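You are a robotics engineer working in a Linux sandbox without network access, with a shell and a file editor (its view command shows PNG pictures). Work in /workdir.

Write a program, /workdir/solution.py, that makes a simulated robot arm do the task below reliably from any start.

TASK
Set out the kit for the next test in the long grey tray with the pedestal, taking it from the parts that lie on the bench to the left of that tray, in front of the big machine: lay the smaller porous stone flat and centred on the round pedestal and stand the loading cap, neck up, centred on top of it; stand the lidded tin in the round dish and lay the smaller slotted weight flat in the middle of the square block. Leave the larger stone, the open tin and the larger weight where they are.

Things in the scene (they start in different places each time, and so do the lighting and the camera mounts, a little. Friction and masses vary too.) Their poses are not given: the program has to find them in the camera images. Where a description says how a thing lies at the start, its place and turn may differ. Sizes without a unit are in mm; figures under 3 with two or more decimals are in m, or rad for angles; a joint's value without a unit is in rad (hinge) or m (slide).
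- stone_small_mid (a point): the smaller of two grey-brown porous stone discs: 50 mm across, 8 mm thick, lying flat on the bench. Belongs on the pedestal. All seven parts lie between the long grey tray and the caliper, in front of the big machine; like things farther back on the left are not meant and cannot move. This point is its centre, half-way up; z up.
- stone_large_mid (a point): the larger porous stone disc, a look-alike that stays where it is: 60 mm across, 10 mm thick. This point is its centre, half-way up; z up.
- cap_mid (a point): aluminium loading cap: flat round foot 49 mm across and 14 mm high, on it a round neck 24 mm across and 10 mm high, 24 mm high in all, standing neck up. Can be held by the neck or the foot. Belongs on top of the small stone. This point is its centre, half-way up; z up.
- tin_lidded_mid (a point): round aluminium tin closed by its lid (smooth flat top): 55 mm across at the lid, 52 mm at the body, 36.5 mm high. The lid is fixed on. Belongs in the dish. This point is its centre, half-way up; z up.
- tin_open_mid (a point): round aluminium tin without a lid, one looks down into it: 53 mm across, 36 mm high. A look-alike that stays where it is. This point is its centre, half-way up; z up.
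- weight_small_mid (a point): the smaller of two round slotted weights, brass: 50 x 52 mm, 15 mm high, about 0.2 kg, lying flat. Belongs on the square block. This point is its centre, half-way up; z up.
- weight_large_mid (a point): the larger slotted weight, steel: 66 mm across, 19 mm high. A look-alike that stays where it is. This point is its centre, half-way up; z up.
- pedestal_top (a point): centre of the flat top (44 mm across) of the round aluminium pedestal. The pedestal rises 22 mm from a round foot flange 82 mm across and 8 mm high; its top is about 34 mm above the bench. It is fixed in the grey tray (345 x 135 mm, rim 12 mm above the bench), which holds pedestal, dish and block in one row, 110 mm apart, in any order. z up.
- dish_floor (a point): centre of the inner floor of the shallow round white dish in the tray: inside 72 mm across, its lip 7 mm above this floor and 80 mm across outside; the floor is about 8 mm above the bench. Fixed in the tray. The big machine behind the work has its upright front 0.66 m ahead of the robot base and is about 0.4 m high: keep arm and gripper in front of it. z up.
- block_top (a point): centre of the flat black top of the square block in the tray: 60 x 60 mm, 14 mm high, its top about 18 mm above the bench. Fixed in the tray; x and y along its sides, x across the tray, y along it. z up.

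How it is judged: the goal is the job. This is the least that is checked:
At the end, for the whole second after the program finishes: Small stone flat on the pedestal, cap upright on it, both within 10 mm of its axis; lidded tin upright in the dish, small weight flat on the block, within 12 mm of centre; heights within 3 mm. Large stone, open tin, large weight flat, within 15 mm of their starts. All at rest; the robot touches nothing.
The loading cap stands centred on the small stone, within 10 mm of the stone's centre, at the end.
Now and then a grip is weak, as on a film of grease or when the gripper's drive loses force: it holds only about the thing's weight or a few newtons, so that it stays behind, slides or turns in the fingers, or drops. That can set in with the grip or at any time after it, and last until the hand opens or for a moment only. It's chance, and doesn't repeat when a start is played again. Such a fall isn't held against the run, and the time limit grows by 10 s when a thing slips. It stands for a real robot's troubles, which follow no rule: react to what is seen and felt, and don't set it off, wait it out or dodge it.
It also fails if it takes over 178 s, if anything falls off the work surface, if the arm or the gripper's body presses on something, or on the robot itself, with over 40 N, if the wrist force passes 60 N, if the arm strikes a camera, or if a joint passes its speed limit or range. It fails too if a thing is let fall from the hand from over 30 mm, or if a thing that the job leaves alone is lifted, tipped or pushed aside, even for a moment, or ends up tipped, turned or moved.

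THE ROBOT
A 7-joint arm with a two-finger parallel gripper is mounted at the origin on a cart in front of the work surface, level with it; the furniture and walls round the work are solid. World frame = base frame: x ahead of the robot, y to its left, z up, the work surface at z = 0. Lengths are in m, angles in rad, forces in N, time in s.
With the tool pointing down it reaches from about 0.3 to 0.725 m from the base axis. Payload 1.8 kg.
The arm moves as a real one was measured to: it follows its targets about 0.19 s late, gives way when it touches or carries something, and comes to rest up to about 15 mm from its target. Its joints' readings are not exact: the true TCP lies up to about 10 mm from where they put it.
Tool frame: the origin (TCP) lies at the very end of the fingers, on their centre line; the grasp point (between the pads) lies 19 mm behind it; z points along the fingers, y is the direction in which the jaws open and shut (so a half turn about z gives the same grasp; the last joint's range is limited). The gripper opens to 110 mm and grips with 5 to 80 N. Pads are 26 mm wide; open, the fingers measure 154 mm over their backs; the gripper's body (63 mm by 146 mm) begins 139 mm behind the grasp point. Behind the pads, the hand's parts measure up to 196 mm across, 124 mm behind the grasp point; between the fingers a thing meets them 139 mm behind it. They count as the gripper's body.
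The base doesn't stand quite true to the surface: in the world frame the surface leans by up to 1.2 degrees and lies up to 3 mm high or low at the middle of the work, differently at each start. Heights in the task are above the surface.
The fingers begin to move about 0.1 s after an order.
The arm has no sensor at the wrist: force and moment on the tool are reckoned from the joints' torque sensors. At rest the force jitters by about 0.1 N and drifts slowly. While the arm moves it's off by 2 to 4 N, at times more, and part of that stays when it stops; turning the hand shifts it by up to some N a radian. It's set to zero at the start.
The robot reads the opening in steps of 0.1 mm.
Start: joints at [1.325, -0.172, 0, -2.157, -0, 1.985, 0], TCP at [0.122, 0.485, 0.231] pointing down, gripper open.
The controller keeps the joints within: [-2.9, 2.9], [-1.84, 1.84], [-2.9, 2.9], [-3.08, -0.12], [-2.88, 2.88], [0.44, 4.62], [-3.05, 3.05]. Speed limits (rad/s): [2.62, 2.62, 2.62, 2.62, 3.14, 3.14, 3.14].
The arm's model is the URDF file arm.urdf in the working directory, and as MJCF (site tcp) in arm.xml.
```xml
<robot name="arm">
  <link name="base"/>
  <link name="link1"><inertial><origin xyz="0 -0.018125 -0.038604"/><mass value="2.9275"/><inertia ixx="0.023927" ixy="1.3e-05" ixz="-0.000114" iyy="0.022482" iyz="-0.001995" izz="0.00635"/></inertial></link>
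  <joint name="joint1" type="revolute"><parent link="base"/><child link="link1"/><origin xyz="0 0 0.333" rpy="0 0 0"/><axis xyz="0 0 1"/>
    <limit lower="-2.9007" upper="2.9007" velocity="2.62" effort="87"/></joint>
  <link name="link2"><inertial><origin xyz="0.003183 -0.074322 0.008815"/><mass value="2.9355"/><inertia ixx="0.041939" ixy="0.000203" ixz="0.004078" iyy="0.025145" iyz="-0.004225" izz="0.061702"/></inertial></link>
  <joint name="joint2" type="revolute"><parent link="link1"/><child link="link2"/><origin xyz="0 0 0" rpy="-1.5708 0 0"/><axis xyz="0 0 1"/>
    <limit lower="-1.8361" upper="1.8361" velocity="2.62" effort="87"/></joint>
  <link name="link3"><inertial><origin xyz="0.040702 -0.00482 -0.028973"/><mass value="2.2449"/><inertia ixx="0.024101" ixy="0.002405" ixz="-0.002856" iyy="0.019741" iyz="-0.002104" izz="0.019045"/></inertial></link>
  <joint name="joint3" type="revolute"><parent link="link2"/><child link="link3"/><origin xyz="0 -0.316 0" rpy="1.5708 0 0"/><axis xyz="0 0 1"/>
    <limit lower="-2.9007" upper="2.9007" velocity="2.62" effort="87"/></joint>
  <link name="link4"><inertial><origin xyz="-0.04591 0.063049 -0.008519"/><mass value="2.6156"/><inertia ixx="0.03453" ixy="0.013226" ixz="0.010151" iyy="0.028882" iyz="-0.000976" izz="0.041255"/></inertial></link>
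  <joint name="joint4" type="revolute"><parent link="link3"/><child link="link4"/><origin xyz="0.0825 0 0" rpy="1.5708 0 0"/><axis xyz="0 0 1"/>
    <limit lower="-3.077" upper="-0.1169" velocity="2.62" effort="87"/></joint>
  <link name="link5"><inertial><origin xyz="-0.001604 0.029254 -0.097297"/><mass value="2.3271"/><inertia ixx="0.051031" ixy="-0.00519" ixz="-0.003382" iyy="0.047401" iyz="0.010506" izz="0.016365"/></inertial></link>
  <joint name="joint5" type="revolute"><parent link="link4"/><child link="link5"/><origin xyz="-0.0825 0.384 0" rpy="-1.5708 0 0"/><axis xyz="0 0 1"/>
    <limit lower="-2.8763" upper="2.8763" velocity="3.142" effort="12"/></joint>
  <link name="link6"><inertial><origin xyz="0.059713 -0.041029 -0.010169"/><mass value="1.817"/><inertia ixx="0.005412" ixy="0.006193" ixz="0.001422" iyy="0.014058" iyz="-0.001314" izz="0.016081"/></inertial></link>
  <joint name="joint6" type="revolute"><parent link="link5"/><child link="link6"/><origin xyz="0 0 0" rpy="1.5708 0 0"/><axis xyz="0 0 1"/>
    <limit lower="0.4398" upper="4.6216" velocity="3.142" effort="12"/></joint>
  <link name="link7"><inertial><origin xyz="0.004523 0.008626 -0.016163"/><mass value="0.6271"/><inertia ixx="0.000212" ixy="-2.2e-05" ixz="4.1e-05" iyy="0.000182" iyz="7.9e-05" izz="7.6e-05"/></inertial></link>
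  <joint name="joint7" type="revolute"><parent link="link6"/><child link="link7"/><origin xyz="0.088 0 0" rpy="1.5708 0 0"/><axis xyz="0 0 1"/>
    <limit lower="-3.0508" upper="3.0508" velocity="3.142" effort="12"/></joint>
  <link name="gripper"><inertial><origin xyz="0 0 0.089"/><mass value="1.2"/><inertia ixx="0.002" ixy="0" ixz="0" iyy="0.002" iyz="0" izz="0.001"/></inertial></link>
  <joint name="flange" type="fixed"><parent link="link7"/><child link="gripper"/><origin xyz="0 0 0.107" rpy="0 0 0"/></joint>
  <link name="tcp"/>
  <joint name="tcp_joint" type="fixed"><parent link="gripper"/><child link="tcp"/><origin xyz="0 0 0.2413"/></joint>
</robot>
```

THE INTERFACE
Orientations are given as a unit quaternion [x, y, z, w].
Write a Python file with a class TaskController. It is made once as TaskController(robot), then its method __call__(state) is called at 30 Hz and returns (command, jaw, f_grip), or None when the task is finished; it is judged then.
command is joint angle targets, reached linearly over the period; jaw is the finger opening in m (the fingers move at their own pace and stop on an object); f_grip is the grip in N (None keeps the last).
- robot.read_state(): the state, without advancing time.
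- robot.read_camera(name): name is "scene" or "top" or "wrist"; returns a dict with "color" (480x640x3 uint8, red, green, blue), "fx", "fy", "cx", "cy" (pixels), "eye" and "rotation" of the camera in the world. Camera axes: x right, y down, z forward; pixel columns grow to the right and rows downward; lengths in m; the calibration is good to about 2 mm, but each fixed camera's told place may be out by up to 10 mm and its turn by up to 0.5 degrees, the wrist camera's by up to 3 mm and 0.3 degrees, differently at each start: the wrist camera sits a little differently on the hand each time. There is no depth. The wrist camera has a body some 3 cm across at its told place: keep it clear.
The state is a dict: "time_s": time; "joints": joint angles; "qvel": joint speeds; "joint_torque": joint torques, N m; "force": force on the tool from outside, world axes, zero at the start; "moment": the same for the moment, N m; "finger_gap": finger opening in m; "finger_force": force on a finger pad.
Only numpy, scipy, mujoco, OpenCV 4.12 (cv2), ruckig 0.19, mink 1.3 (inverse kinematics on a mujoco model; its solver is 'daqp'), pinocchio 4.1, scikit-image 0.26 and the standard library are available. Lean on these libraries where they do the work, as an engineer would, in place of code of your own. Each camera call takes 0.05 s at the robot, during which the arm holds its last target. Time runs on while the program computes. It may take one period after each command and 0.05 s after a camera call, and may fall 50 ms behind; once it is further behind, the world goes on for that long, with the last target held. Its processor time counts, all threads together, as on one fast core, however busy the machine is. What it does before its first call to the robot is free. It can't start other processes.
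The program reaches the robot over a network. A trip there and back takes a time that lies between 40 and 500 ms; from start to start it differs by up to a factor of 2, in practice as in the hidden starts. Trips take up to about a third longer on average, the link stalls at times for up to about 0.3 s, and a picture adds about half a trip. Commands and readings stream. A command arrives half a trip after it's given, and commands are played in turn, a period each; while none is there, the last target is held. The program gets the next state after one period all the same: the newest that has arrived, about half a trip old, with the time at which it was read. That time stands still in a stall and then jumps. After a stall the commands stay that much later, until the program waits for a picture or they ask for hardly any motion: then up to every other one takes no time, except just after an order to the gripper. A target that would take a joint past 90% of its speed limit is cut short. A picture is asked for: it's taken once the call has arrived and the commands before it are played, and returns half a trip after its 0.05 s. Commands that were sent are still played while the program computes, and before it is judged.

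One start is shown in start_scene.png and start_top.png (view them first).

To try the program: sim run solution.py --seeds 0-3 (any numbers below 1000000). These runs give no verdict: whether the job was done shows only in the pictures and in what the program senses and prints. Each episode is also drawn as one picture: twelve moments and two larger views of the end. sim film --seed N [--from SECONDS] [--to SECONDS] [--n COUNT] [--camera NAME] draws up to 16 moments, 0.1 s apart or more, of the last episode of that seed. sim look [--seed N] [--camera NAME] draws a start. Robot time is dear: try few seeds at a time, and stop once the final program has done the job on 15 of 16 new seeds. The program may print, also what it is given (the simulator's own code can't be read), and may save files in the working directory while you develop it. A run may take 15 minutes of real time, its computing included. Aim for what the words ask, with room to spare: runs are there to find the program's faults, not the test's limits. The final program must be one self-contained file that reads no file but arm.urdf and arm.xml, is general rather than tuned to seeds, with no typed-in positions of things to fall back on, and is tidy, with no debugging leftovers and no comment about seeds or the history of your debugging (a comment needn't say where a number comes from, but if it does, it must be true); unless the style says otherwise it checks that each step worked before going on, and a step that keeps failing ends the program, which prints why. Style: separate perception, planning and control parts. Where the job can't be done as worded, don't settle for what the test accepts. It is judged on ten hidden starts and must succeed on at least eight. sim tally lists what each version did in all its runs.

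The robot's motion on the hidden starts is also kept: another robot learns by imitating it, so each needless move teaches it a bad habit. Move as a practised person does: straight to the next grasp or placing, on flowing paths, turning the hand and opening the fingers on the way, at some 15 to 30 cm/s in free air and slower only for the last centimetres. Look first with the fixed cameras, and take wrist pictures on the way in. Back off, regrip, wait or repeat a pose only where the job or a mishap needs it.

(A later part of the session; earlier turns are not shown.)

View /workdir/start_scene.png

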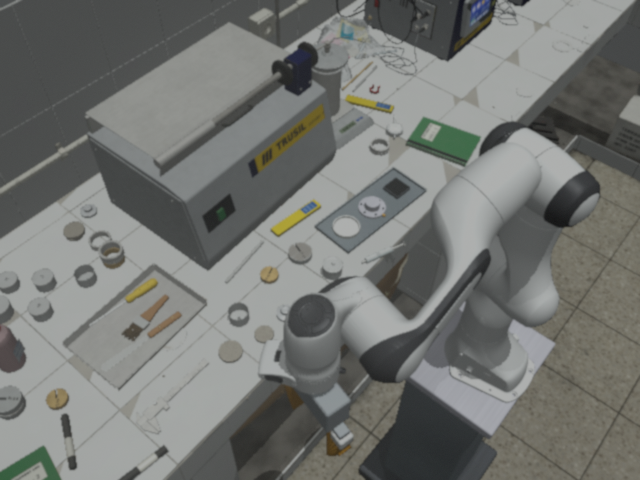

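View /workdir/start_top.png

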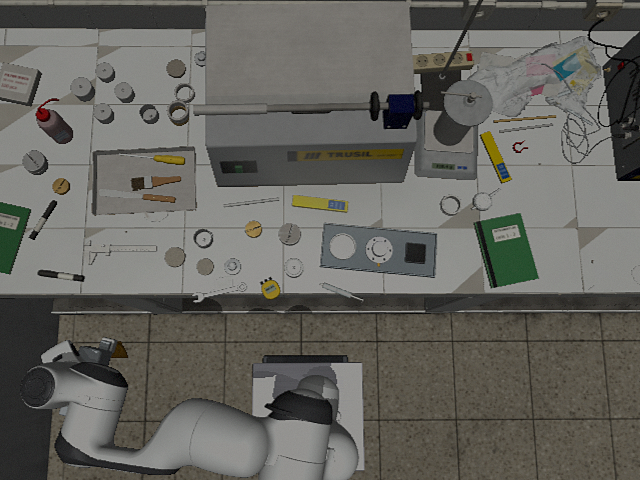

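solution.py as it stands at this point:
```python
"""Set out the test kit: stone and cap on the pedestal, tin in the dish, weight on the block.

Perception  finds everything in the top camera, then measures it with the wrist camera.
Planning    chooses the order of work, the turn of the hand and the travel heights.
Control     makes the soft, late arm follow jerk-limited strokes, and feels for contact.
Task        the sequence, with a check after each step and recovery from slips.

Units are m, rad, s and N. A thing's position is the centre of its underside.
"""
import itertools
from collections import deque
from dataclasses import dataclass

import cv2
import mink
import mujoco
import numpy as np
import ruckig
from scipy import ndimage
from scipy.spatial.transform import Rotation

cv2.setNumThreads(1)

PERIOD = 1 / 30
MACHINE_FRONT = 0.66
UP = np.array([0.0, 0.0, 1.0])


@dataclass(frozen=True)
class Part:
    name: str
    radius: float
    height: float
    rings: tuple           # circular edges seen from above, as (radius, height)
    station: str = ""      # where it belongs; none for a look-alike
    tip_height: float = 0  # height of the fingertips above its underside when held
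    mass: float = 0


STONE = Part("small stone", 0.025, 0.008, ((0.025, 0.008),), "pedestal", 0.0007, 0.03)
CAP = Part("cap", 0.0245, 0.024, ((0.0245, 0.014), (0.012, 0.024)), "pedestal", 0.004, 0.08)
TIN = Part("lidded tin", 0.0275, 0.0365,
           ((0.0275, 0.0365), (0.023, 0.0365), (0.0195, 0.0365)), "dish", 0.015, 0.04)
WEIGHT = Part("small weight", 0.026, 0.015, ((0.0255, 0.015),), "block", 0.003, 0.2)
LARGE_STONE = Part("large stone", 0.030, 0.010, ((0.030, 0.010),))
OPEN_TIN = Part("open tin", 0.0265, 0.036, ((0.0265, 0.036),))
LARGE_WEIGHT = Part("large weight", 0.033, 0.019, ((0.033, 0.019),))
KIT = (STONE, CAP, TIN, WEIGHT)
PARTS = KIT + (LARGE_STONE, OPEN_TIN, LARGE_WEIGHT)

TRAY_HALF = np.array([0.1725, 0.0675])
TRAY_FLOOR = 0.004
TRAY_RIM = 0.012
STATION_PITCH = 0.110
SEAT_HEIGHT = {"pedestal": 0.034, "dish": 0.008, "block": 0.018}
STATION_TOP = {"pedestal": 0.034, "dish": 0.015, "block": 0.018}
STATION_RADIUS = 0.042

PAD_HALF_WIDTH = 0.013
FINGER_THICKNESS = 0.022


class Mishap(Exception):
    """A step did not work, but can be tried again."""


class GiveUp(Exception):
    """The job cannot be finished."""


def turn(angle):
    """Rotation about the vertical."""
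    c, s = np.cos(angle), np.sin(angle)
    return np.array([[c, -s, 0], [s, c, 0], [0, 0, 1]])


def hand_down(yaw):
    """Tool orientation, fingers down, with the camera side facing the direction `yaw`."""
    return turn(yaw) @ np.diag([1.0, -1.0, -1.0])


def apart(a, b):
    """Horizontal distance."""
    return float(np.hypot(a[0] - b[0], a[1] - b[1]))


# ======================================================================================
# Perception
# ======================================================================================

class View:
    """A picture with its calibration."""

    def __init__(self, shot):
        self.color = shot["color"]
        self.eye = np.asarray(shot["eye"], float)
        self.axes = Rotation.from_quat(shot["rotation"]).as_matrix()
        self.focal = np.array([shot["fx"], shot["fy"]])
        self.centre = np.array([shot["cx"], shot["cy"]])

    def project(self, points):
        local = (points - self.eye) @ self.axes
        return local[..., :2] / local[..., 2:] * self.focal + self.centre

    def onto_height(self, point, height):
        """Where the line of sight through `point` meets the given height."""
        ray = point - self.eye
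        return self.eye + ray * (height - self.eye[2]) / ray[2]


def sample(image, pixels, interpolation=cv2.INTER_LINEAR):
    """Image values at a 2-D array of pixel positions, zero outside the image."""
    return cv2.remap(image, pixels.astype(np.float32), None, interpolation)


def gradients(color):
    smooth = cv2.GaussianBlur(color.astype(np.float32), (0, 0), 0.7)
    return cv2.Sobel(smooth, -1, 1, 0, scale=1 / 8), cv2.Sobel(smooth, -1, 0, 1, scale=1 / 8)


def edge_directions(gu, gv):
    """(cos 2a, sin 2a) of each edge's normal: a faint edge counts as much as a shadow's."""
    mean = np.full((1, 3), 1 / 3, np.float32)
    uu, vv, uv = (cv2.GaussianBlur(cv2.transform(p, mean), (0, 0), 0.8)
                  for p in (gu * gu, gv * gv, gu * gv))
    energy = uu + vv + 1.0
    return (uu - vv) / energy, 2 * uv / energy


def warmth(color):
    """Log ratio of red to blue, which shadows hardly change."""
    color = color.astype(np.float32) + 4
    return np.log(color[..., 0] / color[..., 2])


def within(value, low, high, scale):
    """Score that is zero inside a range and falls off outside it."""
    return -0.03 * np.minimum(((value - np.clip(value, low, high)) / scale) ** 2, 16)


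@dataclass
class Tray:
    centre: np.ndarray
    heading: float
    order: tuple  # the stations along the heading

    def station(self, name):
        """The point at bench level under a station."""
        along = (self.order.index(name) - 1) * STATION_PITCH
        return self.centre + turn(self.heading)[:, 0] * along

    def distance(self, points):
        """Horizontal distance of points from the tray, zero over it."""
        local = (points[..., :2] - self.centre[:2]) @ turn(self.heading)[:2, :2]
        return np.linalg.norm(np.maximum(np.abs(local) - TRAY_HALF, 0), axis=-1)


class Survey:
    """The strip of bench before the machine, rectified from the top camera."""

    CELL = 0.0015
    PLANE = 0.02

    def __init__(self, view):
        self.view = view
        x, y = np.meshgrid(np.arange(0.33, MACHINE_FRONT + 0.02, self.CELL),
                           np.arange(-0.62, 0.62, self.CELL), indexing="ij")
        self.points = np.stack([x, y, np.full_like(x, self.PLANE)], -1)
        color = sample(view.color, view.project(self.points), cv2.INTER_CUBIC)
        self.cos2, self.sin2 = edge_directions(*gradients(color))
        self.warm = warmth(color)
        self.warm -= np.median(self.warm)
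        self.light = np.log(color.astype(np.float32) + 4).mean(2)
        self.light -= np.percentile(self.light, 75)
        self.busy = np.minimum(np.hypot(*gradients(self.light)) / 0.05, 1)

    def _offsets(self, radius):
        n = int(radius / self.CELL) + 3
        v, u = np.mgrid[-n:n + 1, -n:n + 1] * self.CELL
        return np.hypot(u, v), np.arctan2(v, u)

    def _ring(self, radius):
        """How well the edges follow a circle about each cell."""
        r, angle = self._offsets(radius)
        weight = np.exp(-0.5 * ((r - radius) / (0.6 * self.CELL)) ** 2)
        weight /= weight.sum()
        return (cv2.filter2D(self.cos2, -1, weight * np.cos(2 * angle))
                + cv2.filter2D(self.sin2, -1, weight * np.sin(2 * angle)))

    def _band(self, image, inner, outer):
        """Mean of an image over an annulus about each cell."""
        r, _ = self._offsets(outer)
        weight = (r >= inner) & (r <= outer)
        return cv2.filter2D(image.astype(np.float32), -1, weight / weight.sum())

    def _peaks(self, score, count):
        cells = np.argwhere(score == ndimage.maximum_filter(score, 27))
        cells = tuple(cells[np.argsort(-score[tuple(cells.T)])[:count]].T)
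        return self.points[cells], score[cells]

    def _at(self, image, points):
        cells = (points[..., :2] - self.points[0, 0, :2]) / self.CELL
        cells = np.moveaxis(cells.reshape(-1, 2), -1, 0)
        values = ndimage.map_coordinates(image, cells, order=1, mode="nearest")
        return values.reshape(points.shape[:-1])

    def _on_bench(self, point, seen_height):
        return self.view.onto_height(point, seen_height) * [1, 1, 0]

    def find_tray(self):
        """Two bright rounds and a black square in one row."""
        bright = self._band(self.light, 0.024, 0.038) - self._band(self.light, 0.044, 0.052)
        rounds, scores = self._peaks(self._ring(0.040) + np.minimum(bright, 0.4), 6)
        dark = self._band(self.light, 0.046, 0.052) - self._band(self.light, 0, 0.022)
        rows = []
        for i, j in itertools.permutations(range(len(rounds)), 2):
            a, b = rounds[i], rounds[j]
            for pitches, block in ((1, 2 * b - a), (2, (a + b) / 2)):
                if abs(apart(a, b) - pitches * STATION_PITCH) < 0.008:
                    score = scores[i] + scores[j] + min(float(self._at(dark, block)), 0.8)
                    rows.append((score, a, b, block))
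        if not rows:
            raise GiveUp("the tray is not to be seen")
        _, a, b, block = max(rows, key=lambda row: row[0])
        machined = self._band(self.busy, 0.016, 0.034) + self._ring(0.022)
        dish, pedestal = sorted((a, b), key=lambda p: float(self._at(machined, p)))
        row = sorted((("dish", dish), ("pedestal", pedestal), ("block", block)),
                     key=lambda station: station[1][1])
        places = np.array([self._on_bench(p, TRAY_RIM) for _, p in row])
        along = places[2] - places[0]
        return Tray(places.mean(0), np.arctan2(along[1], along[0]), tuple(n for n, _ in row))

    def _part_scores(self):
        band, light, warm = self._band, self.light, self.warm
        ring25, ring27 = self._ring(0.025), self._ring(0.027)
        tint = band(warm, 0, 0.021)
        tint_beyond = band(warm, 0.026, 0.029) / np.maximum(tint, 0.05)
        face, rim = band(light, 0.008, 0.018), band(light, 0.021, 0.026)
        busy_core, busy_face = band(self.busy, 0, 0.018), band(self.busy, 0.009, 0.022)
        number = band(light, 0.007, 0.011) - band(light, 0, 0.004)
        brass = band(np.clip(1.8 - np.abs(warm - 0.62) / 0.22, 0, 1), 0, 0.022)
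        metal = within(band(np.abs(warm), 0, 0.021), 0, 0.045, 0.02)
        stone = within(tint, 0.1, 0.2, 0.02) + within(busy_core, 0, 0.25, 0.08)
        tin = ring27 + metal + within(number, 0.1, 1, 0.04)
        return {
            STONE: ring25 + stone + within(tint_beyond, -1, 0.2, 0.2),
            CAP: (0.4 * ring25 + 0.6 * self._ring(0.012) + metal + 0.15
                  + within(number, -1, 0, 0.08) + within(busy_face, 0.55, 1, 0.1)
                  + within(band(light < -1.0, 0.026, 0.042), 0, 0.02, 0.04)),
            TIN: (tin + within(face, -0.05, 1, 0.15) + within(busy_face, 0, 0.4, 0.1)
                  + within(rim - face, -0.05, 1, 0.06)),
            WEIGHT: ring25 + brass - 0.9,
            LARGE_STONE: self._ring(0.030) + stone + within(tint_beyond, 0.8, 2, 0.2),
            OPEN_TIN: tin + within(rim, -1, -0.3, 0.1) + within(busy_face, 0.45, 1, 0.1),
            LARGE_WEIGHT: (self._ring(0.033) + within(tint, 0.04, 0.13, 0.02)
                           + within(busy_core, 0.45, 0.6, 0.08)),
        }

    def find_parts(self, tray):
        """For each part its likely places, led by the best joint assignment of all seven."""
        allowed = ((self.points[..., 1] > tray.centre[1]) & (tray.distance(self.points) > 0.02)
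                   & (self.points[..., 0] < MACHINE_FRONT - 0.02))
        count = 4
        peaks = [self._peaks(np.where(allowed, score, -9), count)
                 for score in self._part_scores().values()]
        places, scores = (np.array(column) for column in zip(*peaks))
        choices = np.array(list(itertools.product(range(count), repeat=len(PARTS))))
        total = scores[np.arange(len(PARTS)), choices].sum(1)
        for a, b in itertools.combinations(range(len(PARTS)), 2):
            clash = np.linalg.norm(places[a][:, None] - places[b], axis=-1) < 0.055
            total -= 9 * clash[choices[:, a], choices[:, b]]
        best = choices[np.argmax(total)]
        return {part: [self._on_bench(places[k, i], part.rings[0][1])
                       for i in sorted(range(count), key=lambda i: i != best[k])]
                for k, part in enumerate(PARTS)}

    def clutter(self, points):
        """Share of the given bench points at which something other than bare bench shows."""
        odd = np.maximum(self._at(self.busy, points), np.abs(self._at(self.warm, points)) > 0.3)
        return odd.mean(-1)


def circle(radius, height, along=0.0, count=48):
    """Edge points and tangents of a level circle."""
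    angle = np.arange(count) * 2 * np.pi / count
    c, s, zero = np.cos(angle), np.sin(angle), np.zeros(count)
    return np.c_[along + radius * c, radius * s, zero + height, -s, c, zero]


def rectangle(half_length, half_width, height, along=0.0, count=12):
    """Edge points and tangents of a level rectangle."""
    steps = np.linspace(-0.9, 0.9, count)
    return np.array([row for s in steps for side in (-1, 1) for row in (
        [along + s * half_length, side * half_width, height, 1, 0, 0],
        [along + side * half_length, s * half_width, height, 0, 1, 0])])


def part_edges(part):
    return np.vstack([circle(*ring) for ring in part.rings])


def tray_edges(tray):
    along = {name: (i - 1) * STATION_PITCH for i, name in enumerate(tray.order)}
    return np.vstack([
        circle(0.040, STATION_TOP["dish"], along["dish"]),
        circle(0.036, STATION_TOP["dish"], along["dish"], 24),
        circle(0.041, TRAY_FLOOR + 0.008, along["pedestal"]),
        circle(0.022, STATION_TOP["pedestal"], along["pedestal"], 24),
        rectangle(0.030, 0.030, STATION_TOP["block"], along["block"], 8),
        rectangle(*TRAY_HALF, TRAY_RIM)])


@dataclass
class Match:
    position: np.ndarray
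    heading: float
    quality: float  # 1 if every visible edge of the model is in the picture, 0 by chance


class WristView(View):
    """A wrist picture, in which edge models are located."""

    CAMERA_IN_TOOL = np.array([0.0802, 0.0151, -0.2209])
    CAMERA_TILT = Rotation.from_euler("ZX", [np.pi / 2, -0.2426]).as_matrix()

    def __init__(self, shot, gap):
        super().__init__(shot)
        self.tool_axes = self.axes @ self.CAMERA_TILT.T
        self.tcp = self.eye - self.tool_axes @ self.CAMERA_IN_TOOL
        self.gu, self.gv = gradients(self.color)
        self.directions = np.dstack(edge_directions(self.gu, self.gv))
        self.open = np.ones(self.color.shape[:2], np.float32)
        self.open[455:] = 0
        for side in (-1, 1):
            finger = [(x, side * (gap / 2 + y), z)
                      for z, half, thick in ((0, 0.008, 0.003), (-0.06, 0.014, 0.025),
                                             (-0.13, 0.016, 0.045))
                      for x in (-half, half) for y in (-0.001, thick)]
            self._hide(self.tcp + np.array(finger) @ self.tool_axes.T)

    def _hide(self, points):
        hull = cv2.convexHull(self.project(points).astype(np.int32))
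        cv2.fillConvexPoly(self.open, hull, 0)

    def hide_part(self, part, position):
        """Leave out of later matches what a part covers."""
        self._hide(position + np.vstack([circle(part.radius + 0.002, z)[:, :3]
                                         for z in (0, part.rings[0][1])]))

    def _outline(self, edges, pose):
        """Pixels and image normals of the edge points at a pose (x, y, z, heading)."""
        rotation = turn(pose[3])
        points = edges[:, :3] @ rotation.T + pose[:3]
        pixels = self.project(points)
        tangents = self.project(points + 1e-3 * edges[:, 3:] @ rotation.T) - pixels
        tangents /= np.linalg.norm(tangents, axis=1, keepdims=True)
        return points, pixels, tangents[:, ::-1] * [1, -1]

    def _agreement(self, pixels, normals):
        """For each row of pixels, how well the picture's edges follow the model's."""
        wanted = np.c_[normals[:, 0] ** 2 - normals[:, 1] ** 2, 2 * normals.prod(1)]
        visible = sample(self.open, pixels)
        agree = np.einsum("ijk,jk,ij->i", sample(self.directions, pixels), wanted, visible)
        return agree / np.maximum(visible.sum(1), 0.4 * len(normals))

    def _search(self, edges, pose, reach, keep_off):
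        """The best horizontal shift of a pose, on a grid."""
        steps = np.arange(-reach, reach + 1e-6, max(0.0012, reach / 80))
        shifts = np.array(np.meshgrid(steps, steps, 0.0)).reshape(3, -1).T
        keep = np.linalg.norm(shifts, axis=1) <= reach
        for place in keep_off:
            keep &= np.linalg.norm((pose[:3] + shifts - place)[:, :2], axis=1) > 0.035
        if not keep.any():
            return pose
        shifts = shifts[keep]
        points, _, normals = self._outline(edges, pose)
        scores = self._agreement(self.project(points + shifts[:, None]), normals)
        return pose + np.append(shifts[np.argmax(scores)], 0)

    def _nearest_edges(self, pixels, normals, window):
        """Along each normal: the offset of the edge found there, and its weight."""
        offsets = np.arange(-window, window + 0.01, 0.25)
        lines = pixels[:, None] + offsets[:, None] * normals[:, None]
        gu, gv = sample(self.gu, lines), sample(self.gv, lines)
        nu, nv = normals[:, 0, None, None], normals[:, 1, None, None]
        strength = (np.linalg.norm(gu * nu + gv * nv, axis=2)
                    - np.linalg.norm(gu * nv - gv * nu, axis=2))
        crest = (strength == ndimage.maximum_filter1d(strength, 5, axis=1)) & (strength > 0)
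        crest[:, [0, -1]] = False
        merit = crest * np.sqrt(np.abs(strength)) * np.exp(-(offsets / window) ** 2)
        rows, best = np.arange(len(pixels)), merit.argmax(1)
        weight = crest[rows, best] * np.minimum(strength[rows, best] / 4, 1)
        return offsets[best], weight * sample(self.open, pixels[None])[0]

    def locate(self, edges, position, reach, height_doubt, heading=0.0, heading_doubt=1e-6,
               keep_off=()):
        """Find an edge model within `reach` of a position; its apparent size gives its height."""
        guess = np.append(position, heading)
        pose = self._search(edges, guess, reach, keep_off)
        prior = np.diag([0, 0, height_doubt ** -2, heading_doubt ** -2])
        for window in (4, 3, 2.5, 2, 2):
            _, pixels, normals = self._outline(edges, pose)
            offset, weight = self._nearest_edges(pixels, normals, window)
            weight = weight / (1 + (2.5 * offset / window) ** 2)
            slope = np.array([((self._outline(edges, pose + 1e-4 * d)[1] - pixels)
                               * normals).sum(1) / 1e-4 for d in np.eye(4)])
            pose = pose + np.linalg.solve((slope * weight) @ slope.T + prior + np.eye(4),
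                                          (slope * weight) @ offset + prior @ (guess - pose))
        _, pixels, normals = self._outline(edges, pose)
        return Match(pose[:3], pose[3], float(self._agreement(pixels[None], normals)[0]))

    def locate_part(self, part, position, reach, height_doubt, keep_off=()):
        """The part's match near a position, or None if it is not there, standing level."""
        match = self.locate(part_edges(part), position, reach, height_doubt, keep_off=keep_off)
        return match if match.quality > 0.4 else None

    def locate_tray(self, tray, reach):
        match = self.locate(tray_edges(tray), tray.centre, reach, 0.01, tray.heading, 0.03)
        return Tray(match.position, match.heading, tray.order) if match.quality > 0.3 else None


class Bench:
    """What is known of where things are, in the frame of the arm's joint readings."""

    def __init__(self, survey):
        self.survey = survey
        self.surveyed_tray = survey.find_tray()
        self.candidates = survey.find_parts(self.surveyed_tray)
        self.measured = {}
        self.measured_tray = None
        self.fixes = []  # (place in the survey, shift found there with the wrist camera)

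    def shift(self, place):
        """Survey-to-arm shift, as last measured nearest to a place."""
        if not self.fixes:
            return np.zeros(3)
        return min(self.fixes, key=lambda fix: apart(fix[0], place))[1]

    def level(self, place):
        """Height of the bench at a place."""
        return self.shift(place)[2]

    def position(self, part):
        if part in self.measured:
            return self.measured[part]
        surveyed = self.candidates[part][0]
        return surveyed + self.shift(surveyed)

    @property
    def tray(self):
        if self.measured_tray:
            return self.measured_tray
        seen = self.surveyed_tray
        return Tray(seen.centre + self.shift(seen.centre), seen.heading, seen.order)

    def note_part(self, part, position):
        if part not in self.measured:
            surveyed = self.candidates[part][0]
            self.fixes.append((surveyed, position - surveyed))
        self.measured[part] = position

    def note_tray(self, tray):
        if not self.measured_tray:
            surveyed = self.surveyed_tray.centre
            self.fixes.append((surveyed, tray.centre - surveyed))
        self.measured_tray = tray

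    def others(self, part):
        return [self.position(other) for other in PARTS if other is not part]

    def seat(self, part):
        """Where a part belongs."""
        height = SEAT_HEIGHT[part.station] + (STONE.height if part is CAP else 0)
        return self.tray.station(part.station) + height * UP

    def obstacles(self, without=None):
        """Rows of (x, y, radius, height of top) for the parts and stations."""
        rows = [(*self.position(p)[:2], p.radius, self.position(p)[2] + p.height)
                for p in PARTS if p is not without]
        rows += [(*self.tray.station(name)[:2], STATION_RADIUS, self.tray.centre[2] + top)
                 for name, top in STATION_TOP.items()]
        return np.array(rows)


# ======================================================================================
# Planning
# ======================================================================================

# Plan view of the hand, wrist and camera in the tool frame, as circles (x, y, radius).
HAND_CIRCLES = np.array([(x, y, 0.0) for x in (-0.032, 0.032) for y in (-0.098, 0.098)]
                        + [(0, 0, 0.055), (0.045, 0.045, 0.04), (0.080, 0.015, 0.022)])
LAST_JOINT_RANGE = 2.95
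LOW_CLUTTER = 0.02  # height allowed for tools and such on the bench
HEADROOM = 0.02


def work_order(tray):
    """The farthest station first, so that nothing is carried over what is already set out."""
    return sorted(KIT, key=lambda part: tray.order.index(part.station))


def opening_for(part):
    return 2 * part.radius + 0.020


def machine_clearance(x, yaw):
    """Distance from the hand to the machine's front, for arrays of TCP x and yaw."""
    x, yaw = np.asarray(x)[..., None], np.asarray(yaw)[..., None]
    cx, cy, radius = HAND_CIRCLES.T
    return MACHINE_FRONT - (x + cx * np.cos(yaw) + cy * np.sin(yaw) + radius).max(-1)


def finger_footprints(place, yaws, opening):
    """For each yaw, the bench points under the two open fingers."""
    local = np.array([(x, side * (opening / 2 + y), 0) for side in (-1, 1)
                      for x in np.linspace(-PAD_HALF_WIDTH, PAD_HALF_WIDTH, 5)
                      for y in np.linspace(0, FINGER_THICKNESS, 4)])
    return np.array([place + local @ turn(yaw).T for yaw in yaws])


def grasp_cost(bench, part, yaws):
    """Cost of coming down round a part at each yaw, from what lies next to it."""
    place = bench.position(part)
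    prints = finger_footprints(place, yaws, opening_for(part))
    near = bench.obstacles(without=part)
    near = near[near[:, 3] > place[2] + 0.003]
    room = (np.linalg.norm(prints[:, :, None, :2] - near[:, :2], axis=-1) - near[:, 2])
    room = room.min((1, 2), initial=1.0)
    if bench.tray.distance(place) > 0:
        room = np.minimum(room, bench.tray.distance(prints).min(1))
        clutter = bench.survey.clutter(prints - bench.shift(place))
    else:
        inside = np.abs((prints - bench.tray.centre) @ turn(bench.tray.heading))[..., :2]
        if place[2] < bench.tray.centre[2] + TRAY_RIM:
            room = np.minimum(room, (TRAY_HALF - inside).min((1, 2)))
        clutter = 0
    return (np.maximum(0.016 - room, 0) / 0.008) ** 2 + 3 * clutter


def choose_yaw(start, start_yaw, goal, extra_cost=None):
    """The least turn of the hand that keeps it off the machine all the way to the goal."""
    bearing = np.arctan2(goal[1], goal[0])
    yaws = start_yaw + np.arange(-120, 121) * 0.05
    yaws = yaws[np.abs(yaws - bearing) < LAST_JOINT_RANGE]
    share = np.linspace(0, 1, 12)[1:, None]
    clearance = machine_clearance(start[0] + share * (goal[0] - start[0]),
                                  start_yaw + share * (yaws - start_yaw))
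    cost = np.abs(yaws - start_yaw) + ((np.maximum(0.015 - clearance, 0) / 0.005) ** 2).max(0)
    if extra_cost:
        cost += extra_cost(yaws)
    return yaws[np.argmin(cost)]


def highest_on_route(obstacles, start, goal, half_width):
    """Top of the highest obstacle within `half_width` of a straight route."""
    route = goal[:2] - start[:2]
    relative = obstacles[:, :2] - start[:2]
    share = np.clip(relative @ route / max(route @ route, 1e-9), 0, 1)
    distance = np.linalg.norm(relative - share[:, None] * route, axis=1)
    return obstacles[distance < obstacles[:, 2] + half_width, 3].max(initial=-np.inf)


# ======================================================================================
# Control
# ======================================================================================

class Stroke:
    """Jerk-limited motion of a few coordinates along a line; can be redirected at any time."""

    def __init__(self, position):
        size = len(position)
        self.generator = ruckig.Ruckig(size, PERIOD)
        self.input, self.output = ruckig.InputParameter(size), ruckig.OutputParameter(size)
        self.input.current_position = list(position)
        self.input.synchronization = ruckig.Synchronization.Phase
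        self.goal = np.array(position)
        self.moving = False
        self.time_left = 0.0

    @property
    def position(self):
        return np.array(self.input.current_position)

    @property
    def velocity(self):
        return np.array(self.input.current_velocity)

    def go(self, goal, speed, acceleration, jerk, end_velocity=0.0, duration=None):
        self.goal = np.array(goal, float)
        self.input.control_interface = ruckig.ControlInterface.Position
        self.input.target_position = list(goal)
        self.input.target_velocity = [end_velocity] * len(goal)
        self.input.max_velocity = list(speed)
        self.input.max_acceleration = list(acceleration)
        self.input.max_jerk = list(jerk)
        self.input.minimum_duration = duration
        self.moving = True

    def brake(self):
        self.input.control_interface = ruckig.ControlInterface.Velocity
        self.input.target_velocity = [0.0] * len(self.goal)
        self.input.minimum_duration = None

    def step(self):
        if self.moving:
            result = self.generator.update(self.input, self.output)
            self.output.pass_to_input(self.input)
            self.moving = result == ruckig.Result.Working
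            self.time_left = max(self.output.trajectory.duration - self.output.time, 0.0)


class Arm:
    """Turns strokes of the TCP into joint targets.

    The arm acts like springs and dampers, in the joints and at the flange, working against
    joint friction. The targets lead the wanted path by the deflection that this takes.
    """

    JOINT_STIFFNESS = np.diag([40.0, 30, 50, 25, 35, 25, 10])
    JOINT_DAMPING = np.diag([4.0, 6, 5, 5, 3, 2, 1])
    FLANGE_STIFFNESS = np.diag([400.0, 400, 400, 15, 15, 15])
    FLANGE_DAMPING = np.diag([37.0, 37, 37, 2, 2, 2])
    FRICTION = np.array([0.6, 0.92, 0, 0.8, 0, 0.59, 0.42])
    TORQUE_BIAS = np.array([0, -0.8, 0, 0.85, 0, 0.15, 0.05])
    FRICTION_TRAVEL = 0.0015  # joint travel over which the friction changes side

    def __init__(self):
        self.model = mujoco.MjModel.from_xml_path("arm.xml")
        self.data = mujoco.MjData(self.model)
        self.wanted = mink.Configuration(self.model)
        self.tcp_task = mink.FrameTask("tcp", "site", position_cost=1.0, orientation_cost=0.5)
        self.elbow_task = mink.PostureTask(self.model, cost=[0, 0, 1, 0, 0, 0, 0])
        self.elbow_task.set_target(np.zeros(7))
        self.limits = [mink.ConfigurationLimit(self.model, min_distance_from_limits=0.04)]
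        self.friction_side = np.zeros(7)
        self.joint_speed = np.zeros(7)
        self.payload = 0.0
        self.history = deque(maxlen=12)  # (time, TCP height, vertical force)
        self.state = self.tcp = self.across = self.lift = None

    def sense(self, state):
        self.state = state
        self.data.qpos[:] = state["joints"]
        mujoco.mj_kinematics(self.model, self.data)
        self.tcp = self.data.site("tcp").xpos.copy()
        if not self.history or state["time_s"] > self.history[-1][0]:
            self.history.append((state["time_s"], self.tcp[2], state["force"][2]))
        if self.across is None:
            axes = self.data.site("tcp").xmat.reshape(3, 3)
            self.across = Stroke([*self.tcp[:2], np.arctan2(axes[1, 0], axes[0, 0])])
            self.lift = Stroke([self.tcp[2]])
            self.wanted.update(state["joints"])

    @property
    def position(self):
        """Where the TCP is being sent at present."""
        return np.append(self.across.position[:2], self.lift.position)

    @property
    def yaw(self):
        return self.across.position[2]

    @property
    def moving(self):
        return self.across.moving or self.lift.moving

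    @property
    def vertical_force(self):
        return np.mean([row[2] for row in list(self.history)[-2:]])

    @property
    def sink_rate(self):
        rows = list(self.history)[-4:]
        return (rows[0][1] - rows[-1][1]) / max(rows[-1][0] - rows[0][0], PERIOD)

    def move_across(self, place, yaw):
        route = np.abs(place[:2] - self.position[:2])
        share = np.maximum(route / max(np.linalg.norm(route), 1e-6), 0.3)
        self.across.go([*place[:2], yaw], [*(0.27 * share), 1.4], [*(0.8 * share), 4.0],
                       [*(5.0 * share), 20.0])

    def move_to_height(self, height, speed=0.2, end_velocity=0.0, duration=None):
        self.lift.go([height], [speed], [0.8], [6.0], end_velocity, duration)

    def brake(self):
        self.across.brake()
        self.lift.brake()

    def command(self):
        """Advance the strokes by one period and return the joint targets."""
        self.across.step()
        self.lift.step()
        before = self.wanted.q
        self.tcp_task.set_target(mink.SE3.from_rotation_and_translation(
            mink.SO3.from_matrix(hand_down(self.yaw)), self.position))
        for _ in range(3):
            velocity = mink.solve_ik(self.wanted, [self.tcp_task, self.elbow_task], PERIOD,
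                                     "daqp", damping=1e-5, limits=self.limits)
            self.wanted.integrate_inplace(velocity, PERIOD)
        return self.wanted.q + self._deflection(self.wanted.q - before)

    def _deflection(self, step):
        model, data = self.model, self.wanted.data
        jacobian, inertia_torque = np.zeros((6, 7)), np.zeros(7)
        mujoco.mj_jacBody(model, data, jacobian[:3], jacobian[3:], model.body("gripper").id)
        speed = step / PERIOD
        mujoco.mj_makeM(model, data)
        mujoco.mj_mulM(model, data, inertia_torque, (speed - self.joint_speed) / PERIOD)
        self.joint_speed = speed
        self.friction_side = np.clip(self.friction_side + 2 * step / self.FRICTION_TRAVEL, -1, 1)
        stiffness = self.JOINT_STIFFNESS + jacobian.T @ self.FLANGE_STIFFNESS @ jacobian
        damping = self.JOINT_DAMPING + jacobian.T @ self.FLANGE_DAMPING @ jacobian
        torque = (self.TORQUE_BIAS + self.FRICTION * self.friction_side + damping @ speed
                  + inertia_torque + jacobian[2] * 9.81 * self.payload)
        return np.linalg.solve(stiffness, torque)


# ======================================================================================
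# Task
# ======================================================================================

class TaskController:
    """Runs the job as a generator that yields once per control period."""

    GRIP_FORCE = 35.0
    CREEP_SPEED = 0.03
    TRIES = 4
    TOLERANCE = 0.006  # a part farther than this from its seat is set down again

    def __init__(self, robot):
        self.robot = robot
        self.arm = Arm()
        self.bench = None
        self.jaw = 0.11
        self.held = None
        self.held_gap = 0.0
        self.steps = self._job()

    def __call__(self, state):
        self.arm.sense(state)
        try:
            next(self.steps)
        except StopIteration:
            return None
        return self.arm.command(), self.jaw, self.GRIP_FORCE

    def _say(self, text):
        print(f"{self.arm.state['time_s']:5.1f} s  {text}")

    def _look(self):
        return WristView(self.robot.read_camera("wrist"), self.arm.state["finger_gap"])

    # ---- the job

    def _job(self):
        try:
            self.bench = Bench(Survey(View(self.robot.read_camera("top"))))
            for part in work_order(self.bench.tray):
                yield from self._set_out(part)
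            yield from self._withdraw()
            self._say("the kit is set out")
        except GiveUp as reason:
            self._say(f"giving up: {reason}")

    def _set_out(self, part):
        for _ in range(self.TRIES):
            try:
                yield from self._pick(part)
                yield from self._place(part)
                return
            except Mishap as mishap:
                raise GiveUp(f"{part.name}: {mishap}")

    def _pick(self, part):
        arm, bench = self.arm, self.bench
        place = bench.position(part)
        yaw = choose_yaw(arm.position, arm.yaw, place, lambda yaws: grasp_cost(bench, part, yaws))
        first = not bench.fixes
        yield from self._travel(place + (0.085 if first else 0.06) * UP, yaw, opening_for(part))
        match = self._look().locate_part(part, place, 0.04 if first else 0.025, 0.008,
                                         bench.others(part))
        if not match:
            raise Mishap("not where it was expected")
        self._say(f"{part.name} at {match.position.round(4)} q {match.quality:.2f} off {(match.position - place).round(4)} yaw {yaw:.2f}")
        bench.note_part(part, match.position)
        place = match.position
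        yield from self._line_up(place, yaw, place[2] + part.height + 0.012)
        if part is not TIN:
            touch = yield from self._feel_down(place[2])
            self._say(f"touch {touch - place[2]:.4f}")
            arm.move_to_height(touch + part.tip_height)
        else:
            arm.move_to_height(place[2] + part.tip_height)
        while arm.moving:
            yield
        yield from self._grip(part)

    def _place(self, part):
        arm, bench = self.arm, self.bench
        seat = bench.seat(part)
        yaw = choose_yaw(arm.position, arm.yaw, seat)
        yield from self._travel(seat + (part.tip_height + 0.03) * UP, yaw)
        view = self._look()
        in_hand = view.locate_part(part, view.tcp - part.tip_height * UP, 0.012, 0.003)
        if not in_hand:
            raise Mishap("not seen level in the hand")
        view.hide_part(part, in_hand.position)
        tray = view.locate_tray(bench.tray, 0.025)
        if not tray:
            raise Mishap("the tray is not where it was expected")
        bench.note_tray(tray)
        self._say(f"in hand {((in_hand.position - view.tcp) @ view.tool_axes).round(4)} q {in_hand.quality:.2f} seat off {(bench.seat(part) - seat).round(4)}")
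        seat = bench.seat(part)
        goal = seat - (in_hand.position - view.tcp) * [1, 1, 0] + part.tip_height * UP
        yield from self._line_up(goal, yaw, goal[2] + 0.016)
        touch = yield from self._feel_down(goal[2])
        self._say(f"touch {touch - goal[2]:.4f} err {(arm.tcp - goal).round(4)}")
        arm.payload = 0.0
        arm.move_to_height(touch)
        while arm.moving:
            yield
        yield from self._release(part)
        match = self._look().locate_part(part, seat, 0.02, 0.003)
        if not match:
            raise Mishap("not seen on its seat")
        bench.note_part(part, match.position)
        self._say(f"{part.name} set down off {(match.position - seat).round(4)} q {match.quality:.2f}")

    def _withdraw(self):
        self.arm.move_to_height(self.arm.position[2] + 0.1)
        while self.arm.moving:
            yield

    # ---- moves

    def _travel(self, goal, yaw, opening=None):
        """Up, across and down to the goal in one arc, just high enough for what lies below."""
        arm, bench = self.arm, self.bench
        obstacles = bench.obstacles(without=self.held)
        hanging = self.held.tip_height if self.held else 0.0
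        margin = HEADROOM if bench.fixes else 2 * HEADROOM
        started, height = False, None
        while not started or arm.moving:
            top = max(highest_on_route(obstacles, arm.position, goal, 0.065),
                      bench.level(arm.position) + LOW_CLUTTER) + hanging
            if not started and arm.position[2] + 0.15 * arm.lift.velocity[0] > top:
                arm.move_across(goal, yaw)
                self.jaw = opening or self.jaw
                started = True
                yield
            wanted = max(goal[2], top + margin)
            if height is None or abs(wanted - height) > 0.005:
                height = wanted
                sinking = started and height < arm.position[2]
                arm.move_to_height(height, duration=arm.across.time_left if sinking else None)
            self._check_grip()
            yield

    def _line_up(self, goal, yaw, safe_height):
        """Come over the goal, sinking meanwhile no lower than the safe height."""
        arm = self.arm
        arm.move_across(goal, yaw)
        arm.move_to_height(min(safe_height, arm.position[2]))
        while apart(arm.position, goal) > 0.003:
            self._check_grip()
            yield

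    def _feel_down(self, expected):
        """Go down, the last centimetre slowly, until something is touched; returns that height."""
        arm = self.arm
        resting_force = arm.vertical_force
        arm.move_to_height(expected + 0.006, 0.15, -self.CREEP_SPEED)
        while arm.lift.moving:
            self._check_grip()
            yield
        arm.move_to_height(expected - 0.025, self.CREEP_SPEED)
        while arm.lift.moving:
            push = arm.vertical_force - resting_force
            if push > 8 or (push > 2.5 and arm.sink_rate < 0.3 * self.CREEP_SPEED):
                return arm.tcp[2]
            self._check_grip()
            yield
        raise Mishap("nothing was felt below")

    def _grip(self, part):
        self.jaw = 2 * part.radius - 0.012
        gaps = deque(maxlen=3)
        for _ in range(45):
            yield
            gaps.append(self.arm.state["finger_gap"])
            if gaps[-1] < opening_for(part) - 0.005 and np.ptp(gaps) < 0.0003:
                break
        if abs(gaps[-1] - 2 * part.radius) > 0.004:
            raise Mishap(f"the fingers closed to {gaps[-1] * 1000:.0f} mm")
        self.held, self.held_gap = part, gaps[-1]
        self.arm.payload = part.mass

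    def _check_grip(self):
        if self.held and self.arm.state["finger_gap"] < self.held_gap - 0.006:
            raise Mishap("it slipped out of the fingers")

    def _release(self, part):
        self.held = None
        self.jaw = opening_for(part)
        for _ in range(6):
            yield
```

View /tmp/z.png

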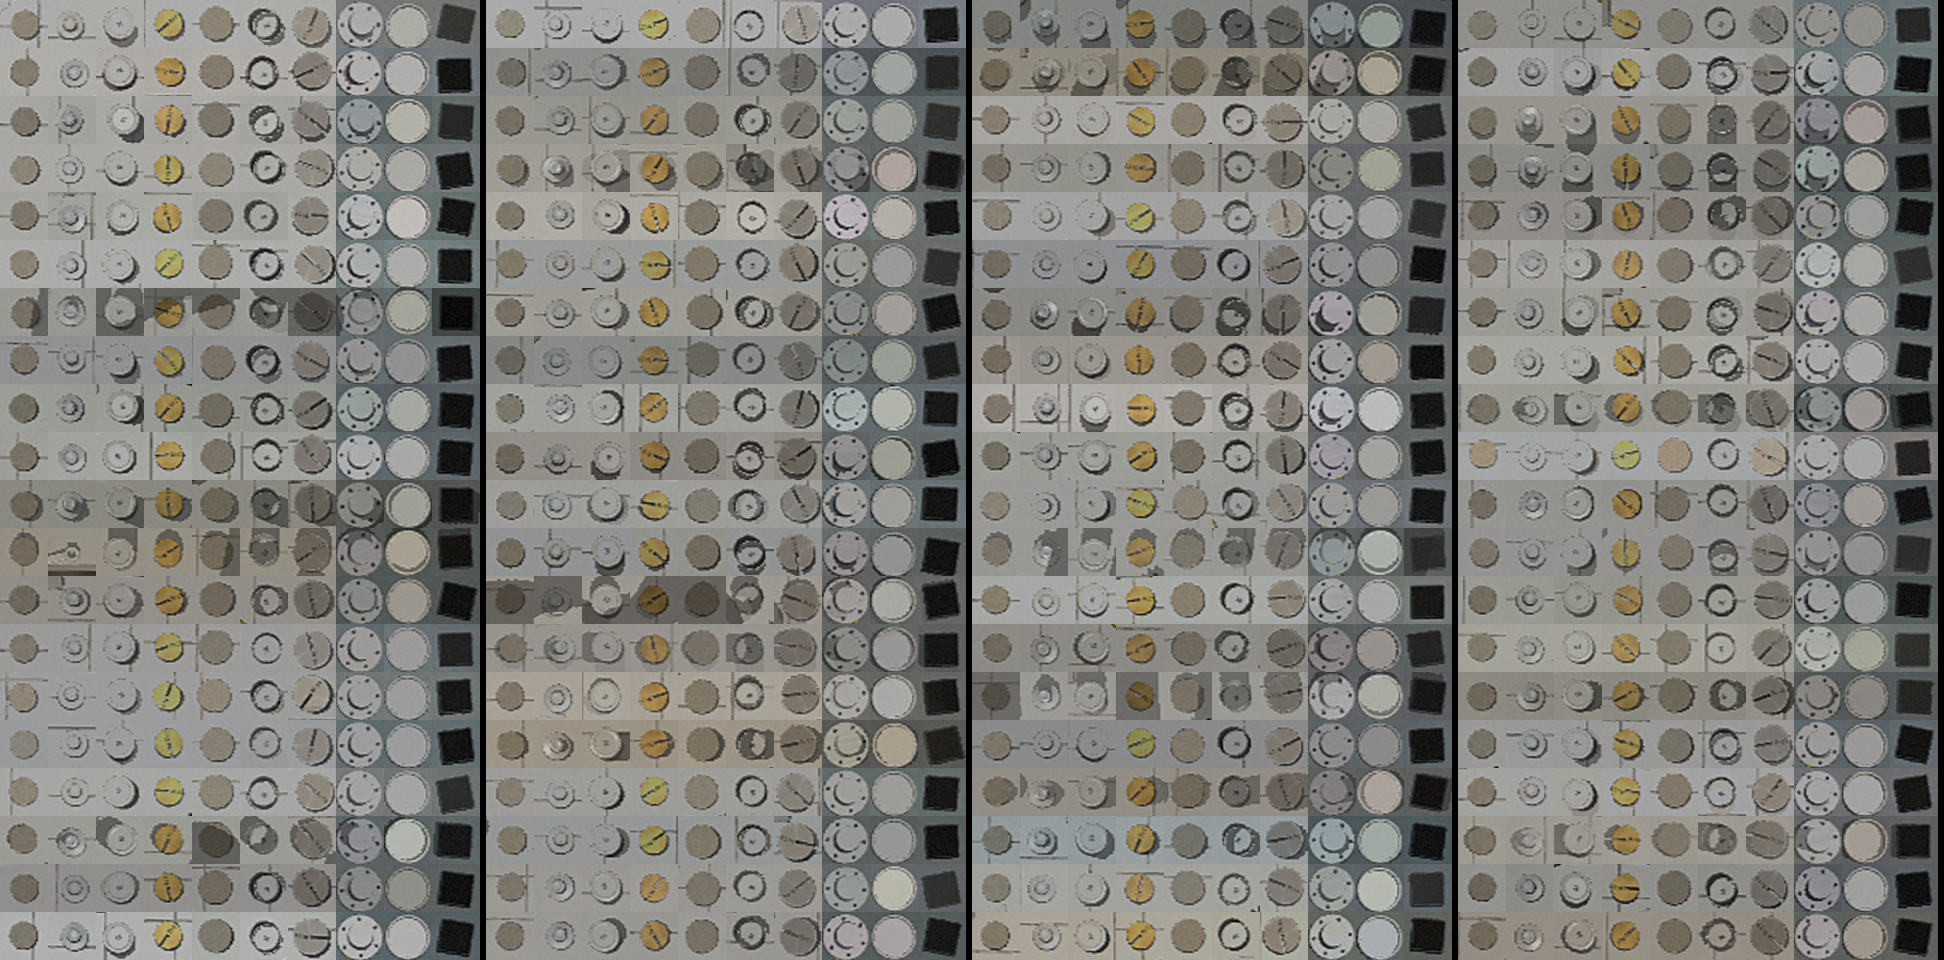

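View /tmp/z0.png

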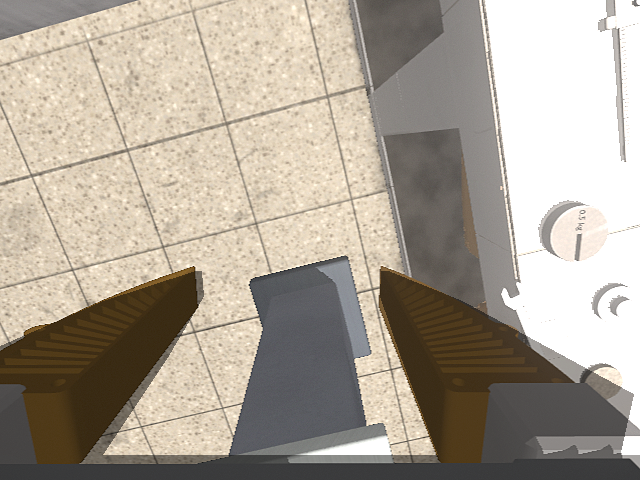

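```bash
cd /workdir; sed -i 's/((0, 0.008, 0.003), (-0.06, 0.014, 0.025),/((0, 0.014, 0.003), (-0.06, 0.016, 0.025),/' solution.py
cat > dev/go.sh <<'E'
cd /workdir; cat solution.py dev/tail.py $2 > dev/logged.py; sim run dev/logged.py --seeds $1
E
bash dev/go.sh 0-1
```

```text
seed 0: ran (7.46 s, 0.28 s of it while the program computed)
  peaks (forces smoothed over 0.04 s; joint_speed as a share of its limit): {'wrist_N': 15.28, 'joint_speed': 0.26}
  printed:
      3.1 s  small weight at [0.462  0.0479 0.0081] q 0.84 off [ 0.0022 -0.0042  0.0081] yaw 1.42
      4.9 s  touch -0.0024
      5.9 s  giving up: small weight: the fingers closed to 45 mm
    data/r_214368423.pkl
seed 1: ran (5.77 s, 0.28 s of it while the program computed)
  peaks (forces smoothed over 0.04 s; joint_speed as a share of its limit): {'wrist_N': 1.68, 'joint_speed': 0.21}
  printed:
      2.6 s  lidded tin at [0.5536 0.3176 0.0043] q 0.60 off [ 0.0167 -0.0133  0.0043] yaw 1.32
      4.3 s  giving up: lidded tin: the fingers closed to 50 mm
    data/r_214367959.pkl
seed 0 drawn, picture: /workdir/pics/film_6_0.png
seed 1 drawn, picture: /workdir/pics/film_6_1.png
2 run
```

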